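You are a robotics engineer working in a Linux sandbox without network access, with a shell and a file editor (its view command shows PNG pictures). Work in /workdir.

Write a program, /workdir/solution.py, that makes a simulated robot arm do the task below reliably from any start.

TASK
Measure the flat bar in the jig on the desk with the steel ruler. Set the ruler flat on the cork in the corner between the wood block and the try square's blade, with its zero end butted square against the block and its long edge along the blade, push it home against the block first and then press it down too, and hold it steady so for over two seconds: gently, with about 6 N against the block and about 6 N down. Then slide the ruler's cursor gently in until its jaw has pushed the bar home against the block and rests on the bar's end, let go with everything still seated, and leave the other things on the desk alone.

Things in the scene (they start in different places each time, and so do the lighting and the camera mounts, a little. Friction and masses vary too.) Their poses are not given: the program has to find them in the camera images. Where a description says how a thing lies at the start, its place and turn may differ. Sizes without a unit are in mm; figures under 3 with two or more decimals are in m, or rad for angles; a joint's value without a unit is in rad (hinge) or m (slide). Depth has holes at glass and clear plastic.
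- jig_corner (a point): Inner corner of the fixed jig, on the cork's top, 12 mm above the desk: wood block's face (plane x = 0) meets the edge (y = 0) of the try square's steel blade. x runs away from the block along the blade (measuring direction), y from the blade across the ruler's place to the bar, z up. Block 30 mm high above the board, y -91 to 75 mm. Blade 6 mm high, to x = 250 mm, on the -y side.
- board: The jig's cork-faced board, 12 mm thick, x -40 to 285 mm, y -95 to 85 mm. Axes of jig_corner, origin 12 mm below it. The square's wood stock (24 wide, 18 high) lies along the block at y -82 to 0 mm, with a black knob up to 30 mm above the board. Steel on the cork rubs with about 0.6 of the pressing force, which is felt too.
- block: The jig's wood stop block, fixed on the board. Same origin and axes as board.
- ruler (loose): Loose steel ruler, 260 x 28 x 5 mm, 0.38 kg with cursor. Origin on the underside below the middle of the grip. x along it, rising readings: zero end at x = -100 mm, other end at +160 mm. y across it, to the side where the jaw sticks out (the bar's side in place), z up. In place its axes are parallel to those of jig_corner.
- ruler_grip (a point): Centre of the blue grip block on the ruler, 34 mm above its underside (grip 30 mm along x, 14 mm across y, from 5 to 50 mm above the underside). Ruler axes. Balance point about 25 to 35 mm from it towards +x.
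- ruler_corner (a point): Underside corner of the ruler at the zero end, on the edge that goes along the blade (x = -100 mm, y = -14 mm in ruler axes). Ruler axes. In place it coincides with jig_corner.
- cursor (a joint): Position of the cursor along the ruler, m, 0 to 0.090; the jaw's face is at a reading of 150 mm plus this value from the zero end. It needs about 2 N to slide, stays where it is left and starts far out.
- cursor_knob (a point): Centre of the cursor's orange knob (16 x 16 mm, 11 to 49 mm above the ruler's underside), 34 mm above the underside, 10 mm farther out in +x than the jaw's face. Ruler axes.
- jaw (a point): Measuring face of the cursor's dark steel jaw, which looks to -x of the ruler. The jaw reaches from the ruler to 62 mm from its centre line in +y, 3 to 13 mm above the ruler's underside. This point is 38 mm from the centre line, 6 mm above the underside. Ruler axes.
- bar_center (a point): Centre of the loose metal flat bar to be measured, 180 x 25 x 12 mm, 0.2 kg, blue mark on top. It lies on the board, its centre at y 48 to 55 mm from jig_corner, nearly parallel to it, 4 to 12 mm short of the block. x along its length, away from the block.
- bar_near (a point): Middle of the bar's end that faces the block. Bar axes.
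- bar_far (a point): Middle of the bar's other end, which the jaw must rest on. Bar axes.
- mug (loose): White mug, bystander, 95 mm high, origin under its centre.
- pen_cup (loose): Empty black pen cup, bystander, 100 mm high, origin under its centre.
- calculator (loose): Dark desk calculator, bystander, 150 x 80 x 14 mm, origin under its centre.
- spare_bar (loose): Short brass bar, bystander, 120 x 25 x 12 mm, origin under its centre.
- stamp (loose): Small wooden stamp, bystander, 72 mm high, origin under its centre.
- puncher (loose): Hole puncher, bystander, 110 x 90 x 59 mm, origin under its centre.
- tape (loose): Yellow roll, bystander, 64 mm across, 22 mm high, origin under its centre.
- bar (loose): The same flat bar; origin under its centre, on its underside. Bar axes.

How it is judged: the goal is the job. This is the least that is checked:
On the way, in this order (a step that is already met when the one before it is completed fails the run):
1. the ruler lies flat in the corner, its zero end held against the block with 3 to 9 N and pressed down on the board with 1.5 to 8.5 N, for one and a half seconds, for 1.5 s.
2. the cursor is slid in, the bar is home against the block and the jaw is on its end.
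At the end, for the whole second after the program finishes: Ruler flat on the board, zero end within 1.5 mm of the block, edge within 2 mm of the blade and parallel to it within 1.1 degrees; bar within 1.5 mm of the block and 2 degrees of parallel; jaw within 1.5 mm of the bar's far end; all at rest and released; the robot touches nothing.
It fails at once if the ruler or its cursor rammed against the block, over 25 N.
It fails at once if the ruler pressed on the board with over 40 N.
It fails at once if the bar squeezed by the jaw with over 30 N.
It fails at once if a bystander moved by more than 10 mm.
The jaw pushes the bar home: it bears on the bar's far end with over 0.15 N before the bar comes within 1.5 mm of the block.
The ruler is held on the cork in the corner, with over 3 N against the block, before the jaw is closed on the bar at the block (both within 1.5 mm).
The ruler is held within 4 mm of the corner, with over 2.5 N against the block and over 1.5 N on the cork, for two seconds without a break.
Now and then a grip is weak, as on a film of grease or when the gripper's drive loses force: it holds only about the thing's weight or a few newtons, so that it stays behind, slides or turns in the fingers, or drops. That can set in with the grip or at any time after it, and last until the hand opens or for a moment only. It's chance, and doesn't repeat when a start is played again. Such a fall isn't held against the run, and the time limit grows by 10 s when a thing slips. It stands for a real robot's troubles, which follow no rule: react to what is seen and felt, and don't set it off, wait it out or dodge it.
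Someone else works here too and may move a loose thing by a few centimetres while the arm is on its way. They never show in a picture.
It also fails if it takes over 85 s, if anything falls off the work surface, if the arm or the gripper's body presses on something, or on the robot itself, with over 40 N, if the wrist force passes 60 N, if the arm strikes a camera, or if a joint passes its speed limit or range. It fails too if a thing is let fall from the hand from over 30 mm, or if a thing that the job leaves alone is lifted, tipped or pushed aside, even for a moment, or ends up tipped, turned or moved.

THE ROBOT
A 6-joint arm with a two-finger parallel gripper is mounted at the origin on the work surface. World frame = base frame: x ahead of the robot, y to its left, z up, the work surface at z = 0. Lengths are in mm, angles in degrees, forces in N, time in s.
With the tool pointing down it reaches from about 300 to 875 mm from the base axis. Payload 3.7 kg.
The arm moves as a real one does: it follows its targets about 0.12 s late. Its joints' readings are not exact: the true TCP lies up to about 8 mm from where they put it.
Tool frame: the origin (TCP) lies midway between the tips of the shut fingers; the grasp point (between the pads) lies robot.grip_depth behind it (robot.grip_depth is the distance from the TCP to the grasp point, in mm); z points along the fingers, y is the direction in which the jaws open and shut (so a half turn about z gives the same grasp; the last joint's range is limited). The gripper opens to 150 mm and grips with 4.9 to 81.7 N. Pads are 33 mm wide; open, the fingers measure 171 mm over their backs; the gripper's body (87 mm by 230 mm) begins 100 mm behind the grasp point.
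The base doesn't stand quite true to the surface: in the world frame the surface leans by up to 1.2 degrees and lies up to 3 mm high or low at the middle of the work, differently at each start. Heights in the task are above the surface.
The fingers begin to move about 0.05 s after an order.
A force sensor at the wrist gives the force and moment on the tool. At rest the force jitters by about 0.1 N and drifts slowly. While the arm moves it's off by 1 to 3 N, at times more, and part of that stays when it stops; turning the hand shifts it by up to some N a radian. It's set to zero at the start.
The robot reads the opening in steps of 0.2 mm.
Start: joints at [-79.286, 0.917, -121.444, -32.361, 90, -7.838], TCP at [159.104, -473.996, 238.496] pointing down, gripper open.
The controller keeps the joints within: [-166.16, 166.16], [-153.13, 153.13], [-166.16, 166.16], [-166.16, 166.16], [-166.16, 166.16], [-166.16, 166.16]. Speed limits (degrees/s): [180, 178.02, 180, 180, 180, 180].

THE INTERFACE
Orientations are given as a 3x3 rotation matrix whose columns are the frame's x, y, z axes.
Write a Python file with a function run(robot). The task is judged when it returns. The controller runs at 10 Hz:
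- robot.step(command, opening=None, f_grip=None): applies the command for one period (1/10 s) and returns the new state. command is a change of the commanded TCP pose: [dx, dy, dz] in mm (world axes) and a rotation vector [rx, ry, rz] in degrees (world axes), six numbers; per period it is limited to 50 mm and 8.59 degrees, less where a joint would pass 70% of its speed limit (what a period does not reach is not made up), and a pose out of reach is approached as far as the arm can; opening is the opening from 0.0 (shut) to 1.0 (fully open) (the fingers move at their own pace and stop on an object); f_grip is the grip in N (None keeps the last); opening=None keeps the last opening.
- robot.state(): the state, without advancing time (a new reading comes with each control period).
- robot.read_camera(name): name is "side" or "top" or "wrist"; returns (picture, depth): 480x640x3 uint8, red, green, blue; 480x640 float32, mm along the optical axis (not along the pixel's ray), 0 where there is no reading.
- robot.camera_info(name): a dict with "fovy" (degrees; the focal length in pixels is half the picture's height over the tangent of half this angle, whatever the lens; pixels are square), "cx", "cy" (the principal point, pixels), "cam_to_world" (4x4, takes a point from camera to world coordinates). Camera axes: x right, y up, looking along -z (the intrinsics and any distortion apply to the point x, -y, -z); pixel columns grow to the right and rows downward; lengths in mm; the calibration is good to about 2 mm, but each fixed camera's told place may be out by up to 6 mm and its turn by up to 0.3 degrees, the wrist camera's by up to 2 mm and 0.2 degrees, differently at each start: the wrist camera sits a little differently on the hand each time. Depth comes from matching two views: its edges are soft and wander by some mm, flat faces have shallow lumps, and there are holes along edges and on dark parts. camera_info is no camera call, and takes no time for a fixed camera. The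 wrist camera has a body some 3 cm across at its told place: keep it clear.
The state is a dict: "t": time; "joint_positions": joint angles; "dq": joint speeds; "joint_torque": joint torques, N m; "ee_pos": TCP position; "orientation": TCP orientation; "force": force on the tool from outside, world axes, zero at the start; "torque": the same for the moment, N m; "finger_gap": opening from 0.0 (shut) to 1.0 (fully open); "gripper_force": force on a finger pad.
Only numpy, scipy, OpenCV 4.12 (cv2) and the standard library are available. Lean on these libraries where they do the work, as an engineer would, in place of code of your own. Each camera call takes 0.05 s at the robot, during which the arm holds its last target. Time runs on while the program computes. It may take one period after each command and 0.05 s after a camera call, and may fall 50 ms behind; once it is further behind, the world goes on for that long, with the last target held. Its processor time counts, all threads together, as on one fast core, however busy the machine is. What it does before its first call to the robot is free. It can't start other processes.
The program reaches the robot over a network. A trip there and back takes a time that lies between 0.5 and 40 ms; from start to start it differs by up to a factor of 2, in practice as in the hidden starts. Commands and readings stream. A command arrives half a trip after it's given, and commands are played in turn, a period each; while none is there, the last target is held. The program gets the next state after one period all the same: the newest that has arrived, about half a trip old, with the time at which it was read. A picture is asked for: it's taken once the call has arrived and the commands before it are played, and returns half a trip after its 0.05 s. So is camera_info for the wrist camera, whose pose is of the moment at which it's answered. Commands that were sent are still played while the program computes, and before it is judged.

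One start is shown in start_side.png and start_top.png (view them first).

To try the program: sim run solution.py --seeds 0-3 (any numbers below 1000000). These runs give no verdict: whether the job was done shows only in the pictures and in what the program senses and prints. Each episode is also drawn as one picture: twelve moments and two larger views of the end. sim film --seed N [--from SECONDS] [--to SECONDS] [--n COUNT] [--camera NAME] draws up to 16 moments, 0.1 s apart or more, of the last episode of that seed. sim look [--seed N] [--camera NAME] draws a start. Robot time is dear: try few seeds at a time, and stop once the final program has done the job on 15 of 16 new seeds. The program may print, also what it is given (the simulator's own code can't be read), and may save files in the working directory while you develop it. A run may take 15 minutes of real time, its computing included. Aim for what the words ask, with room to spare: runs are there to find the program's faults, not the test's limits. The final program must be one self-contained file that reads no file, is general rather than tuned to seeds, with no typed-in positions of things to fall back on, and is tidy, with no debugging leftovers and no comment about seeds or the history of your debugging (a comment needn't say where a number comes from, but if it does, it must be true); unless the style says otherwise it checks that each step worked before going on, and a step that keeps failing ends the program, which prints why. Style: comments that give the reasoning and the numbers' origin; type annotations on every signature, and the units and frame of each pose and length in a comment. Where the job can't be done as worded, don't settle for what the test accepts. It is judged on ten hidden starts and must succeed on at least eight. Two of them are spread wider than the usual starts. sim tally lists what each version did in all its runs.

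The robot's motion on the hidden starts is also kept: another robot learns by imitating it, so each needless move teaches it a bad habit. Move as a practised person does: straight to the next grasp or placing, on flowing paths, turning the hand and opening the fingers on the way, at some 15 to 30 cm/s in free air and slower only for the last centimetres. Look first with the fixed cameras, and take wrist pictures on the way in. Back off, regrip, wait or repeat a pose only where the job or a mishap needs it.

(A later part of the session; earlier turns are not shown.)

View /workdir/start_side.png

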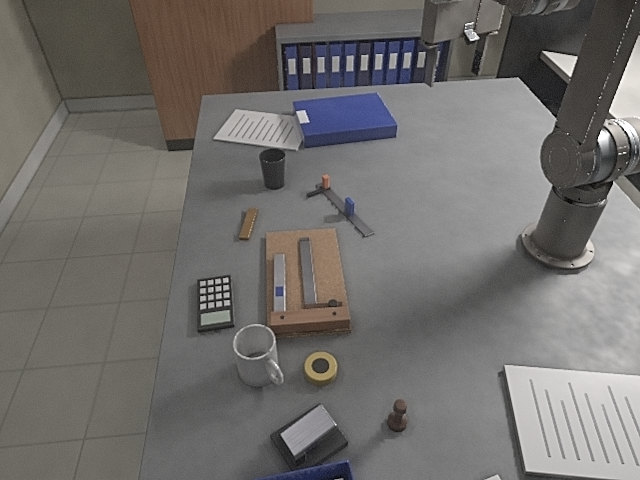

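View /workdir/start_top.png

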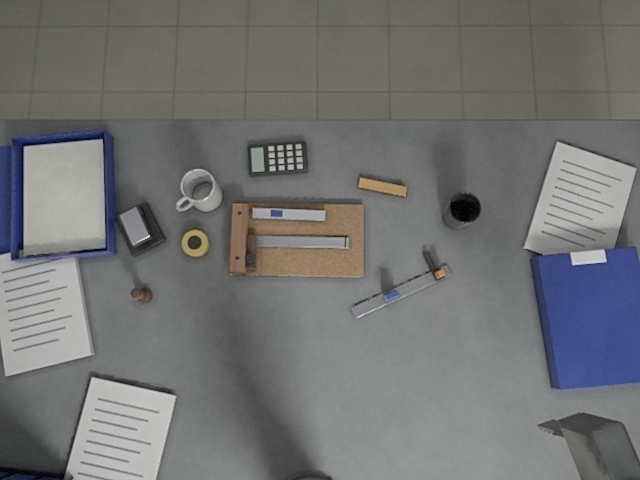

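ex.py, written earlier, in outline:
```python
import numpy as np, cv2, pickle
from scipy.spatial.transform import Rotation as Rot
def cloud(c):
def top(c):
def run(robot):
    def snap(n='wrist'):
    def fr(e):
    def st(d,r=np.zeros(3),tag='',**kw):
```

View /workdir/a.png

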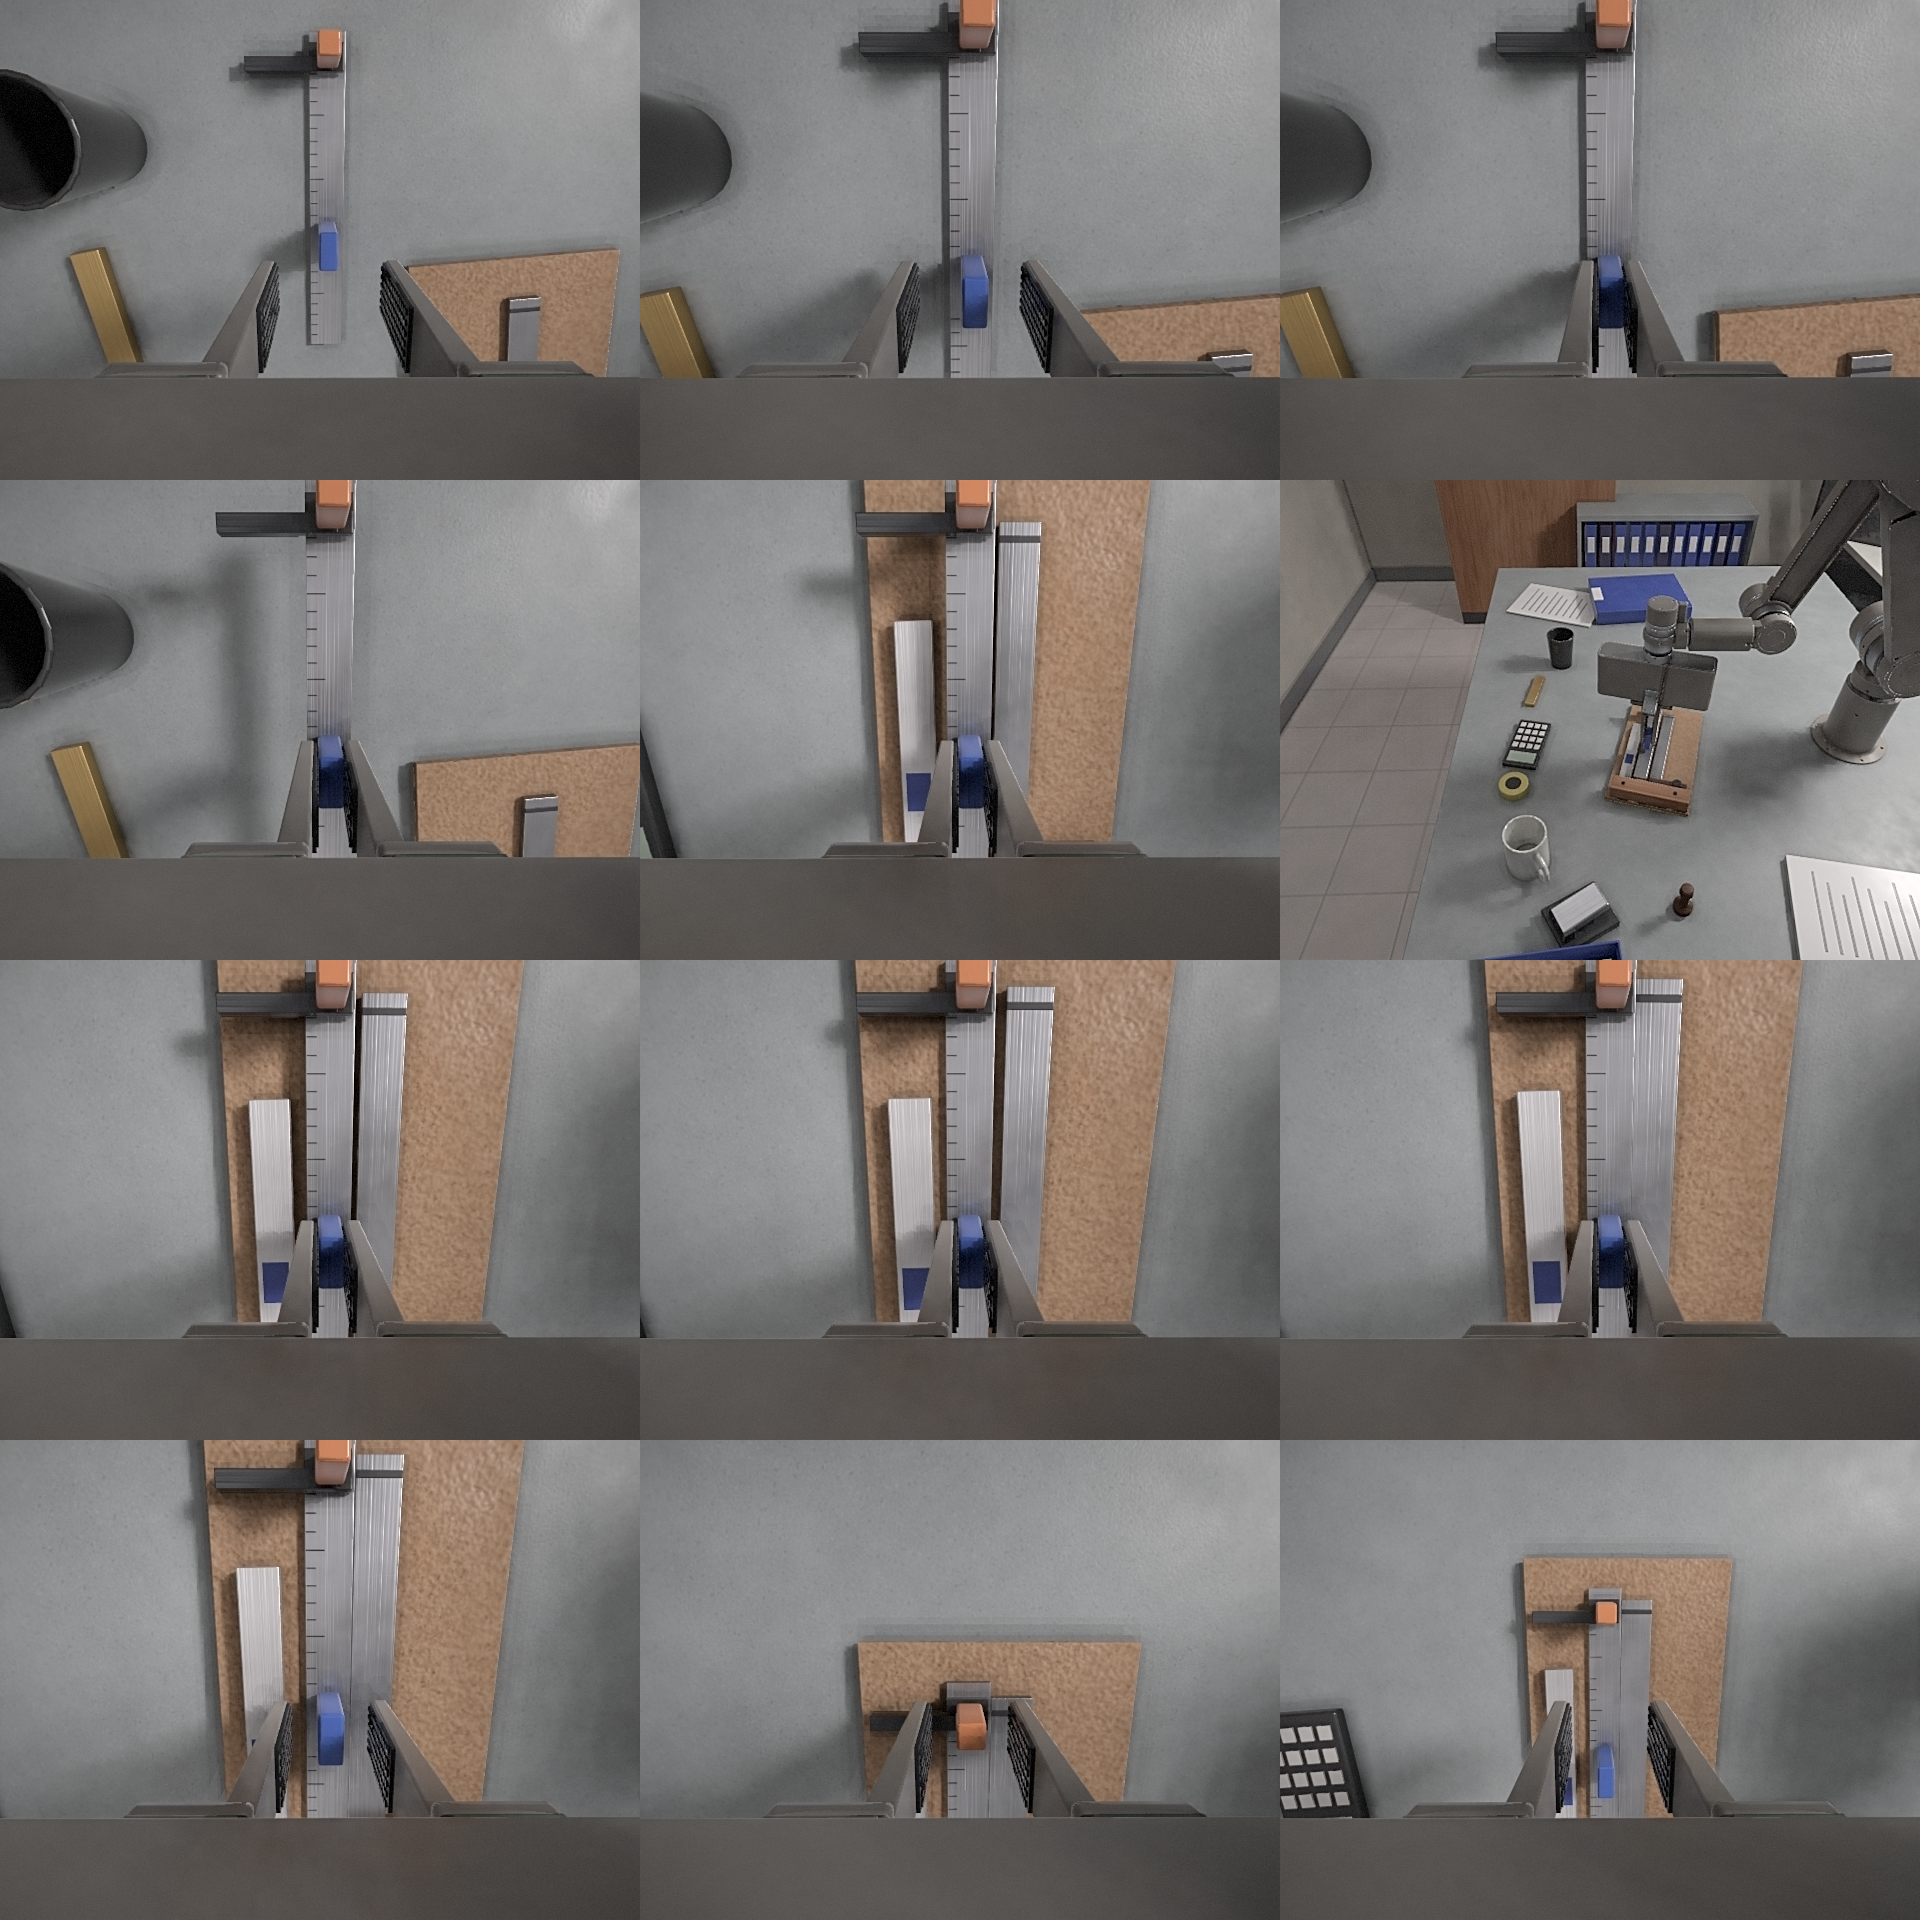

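```bash
cd /workdir; cat > v2.py <<'E'
import pickle,cv2,numpy as np,glob
from ex import *
np.set_printoptions(precision=4,suppress=True,linewidth=170)
p=pickle.load(open('d/e.pkl','rb'));rows=[]
print(top(p[0][1])[0])
for i in (1,5,11,13):
    c=p[i][1]
    if p[i][0]!='wrist': continue
    P=cloud(c);q=P[:375:3,::3].reshape(-1,3);q=q[abs(q[:,2]-6)<8]
    A=np.c_[q[:,:2],np.ones(len(q))];k=np.ones(len(q),bool)
    for t in(4,3,2,2):
        w=np.linalg.lstsq(A[k],q[k,2],rcond=None)[0];k=abs(A@w-q[:,2])<t
    print(w,(A@w-q[:,2])[k].std(),q[k].mean(0))
    H=P[...,2]-P[...,:2]@w[:2]-w[2]
    h=cv2.applyColorMap(np.clip((H+5)*(2.3 if i==5 else 3.5),0,255).astype('u1'),cv2.COLORMAP_TURBO);h[c[0][1]==0]=0
    r=c[0][0].astype('f4');b=(r[...,0]-r[...,2])/(r.sum(-1)+30);o=(r[...,0]-r[...,1])/(r.sum(-1)+30)
    cm=lambda a:cv2.applyColorMap(np.clip(a,0,255).astype('u1'),cv2.COLORMAP_TURBO)
    rows.append(np.hstack([a[:380,160:520] for a in(c[0][0][...,::-1],h,cm(128+b*400),cm(60+o*900))]))
cv2.imwrite('a.png',cv2.resize(np.vstack(rows),None,fx=1.3,fy=1.3))
T=[]
for f in sorted(glob.glob('d/c*.pkl')):
    c=pickle.load(open(f,'rb'))['top']
    try: print(*top(c))
    except Exception as e: print(f,e)
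    r=c[0][0].astype('f4');b=(r[...,0]-r[...,2])/(r.sum(-1)+30);o=(r[...,0]-r[...,1])/(r.sum(-1)+30)
    T.append(np.hstack([a[180:400,170:570] for a in(cm(128+b*400),cm(60+o*900))]))
cv2.imwrite('b.png',np.hstack([np.vstack(T[:6]),np.vstack(T[6:])]))
E
python3 v2.py
```

View /workdir/a.png

View /workdir/b.png

```text
[ 0.0001  0.0126 -0.7274]
[0.0092 0.0078 1.8891] 0.746904012738789 [ 553.3115 -250.2163    5.0444]
[0.0099 0.0109 2.0471] 0.7036629700341706 [513.2789  -5.0303   7.0654]
[0.0099 0.0108 1.9264] 0.6796130185269854 [513.8442  -0.7766   7.0183]
[0.01   0.0096 2.5589] 0.765299437606504 [459.2798 -84.9997   6.3123]
[ 0.0001  0.0126 -0.7274] [519.2308 159.4182] [-0.286  -0.9582] [ 573.0477 -190.0673   33.2951] [ 521.1254 -320.1811   29.7561] (328.8592834472656, 186.10281372070312)
[ 0.0048 -0.0056 -8.4026] [464.3169 125.1596] [-0.2763 -0.9611] [ 557.218  -247.0417   34.0256] [ 574.3738 -367.0305   28.1548] (326.2218017578125, 187.0726776123047)
[-0.0135  0.0123 -0.5416] [562.4075 200.7034] [-0.1959 -0.9806] [ 496.877  -212.2796   27.648 ] [ 528.0636 -340.8856   20.6571] (331.6742858886719, 186.8619842529297)
[-0.0179  0.0038  6.2834] [526.8056 135.3667] [ 0.2688 -0.9632] [ 473.5153 -369.6704   33.8089] [ 477.9624 -499.8466   28.8306] (186.25616455078125, 330.7320251464844)
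[-0.0016  0.0175 -3.2906] [525.0057 294.7297] [-0.1315 -0.9913] [ 432.0397 -220.4734   30.3675] [ 384.205  -337.1726   22.6465] (329.2925720214844, 184.8870086669922)
[  0.0196   0.003  -11.5624] [471.1577 215.8904] [-0.1371 -0.9906] [ 560.0719 -218.4967   39.165 ] [ 604.3497 -353.7684   32.0519] (325.0547180175781, 184.2989959716797)
[0.0054 0.0141 0.5657] [623.6924 212.7721] [-0.2516 -0.9678] [ 483.6861 -233.3891   33.5893] [ 448.9346 -358.9673   30.8897] (336.63897705078125, 187.30245971679688)
[-0.0114 -0.0005  4.9081] [546.9954 170.7483] [-0.2528 -0.9675] [ 511.5542 -250.7992   37.5367] [ 504.3264 -376.0816   34.277 ] (330.3182678222656, 186.00546264648438)
[ 0.0145  0.0159 -6.8195] [577.7632 265.3633] [-0.16   -0.9871] [ 495.8809 -257.7984   36.5686] [ 494.2223 -378.8345   26.641 ] (324.20361328125, 184.90492248535156)
[-0.0074 -0.0035 17.7759] [432.1358 203.9462] [ 0.1839 -0.9829] [ 504.0391 -253.9538   52.1307] [ 453.5671 -363.1732   47.3782] (182.1375274658203, 320.3014831542969)
[-0.0132  0.0005 16.7248] [544.7576 204.0097] [ 0.2807 -0.9598] [ 502.0636 -374.2045   45.681 ] [ 546.6502 -508.2232   43.4268] (180.9539031982422, 326.4159240722656)
[-0.0114 -0.0054  4.1387] [506.0433 207.3966] [ 0.1643 -0.9864] [ 484.3464 -273.1875   41.6217] [ 416.8362 -367.2551   34.9201] (188.8863983154297, 330.5323181152344)
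```

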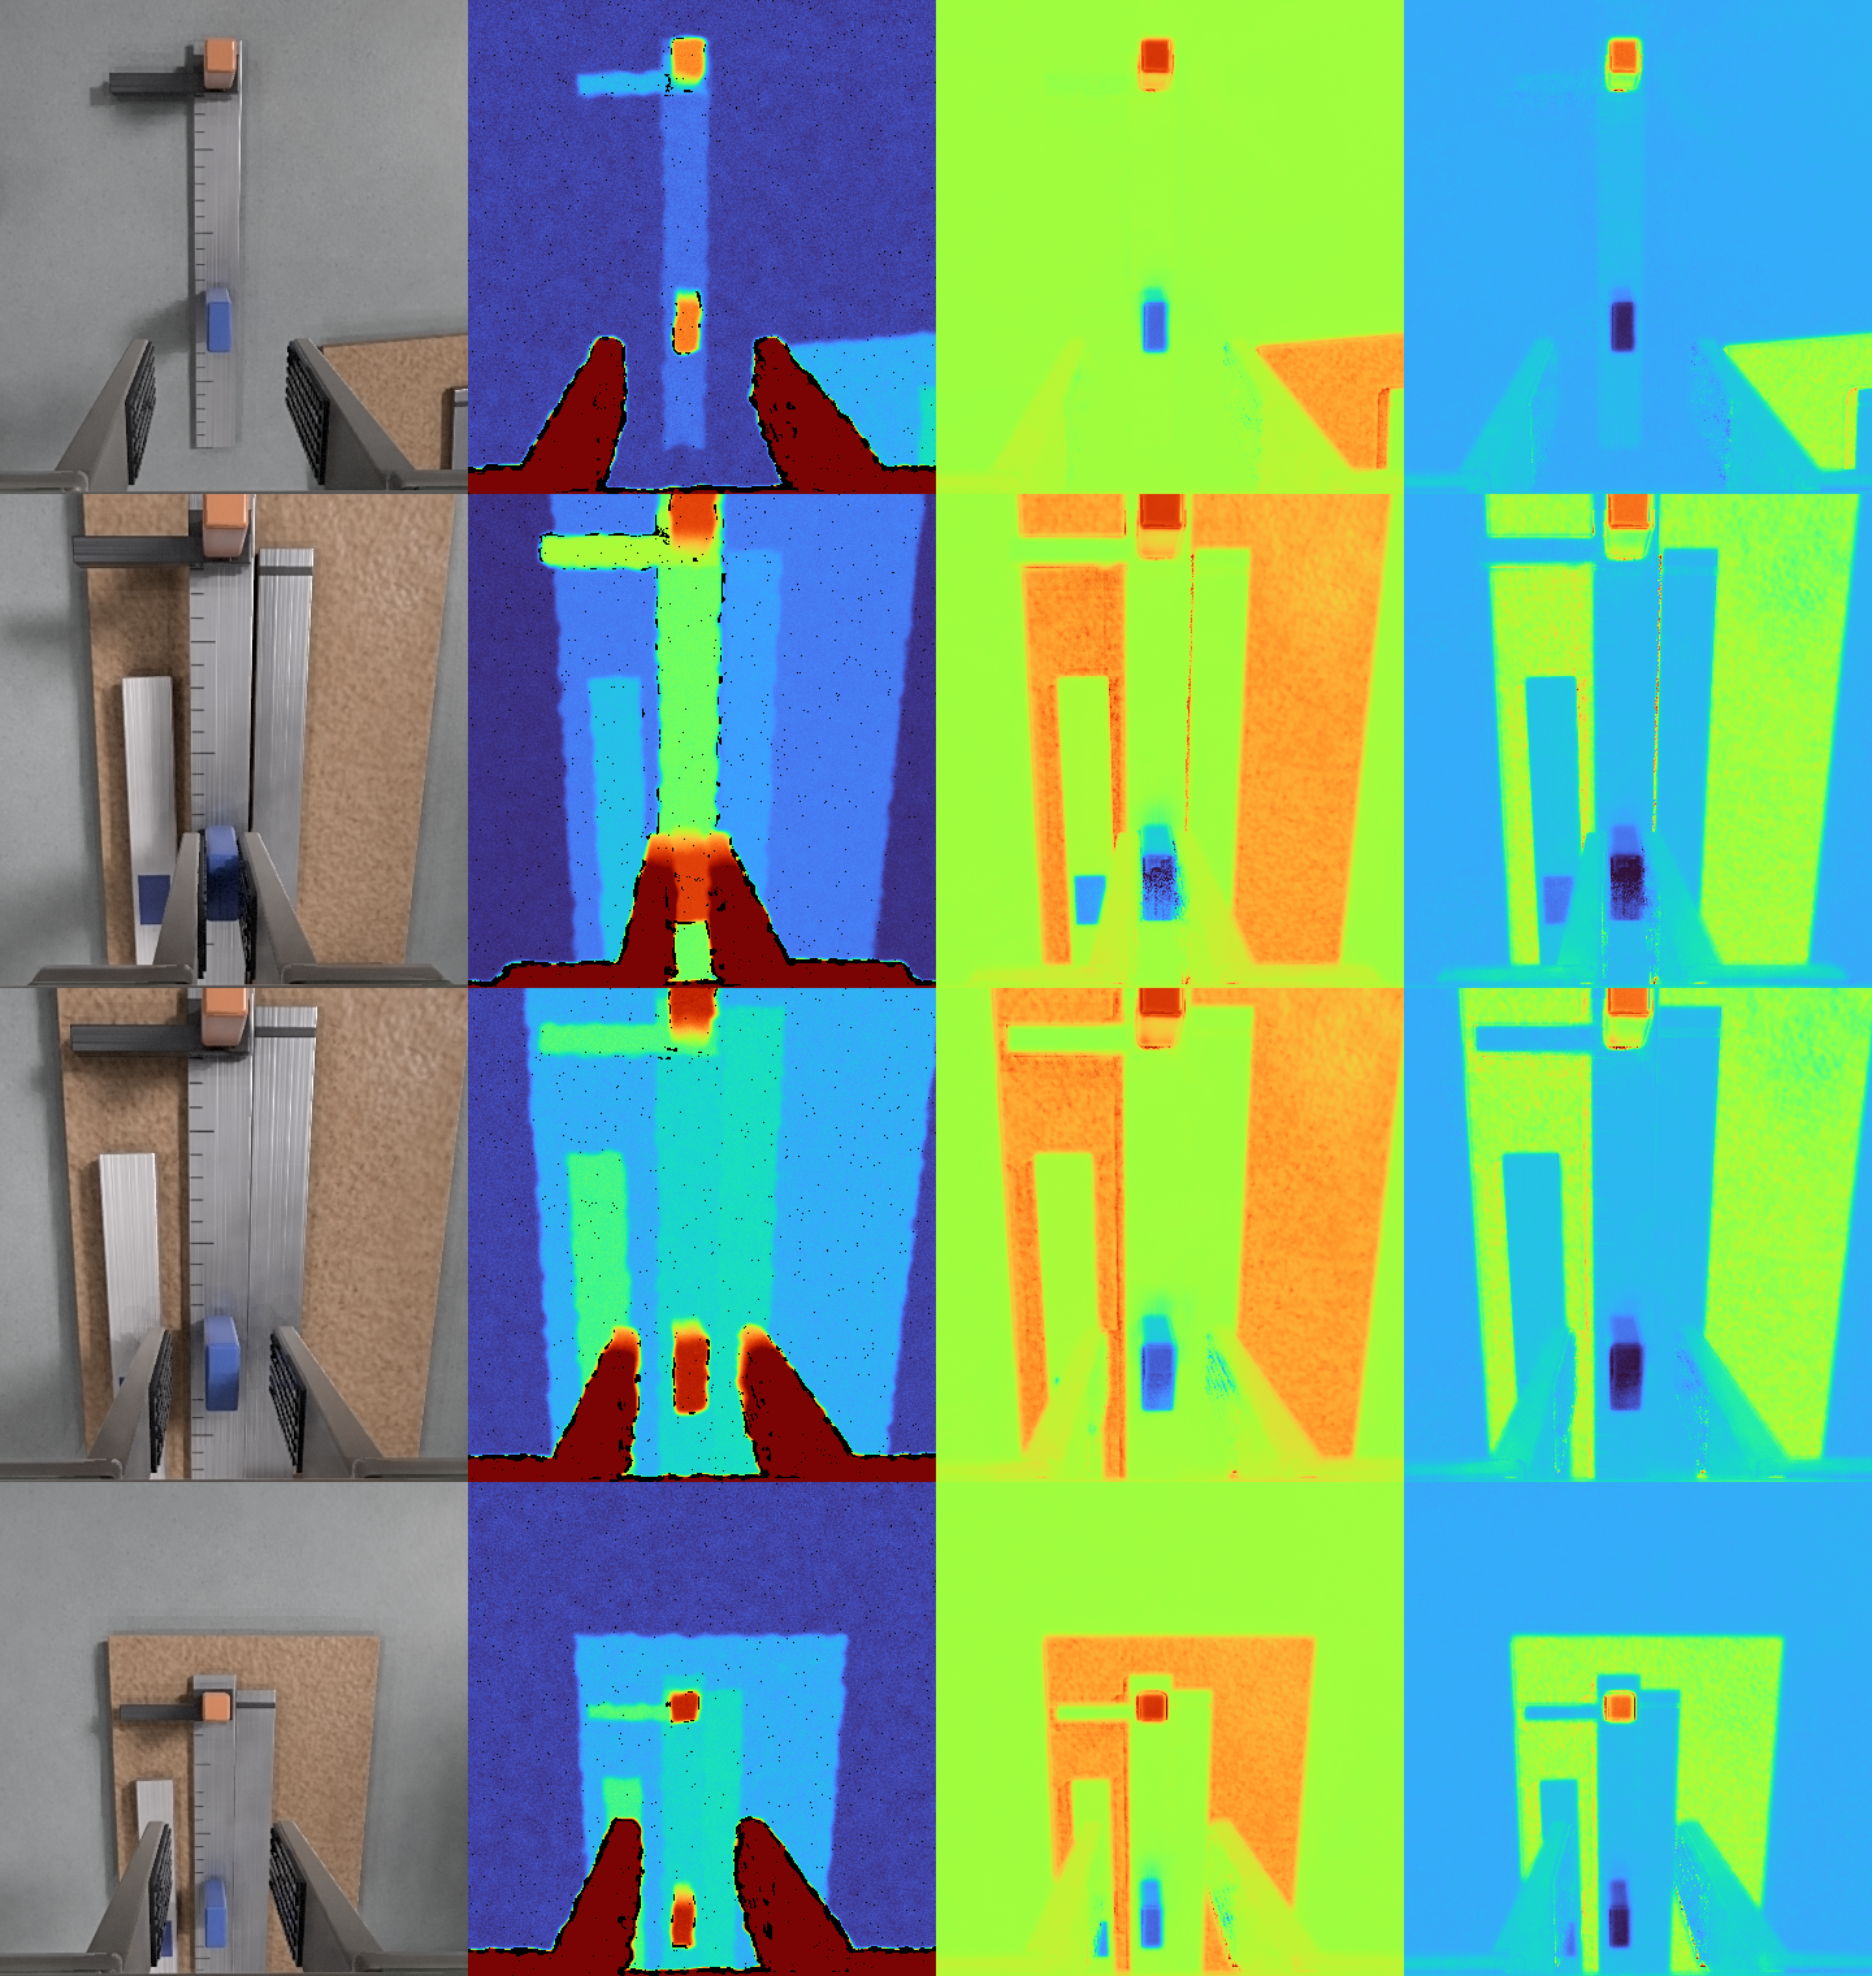

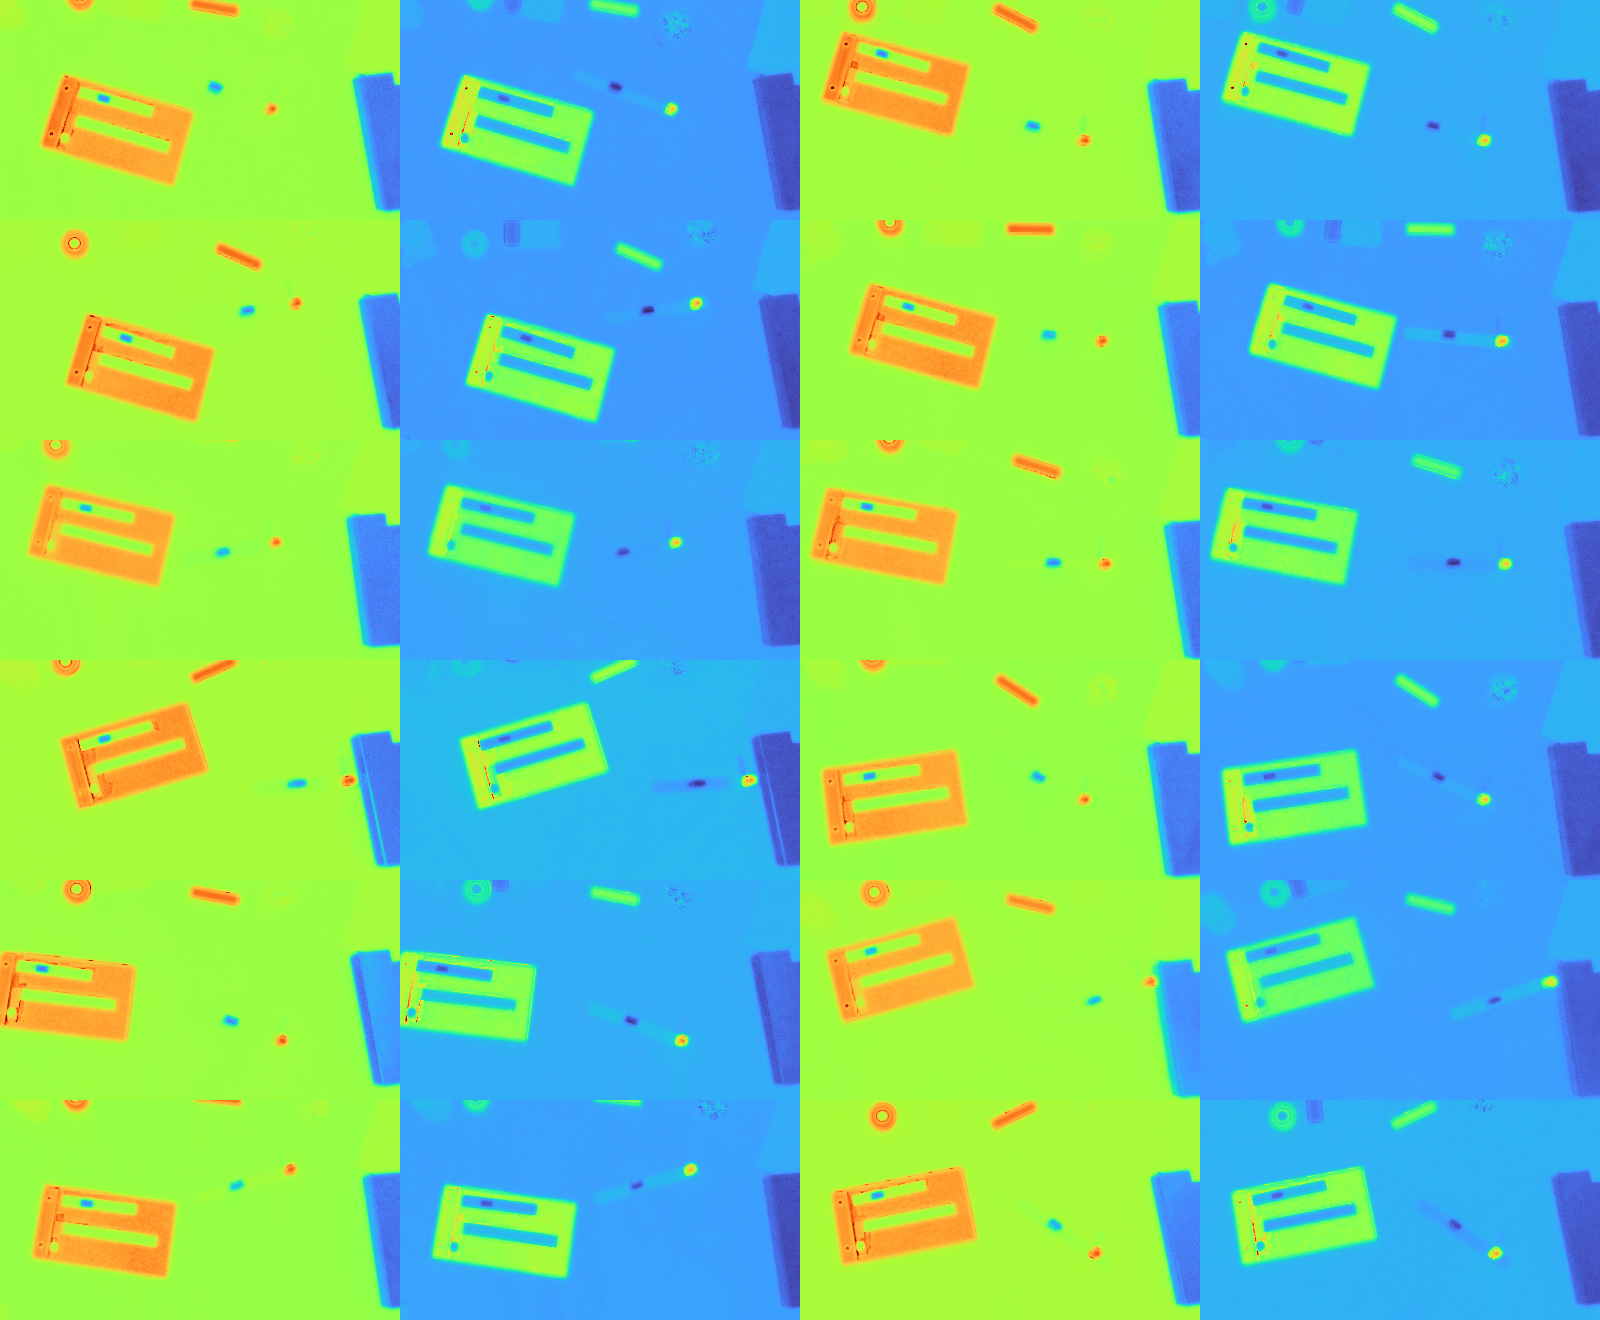

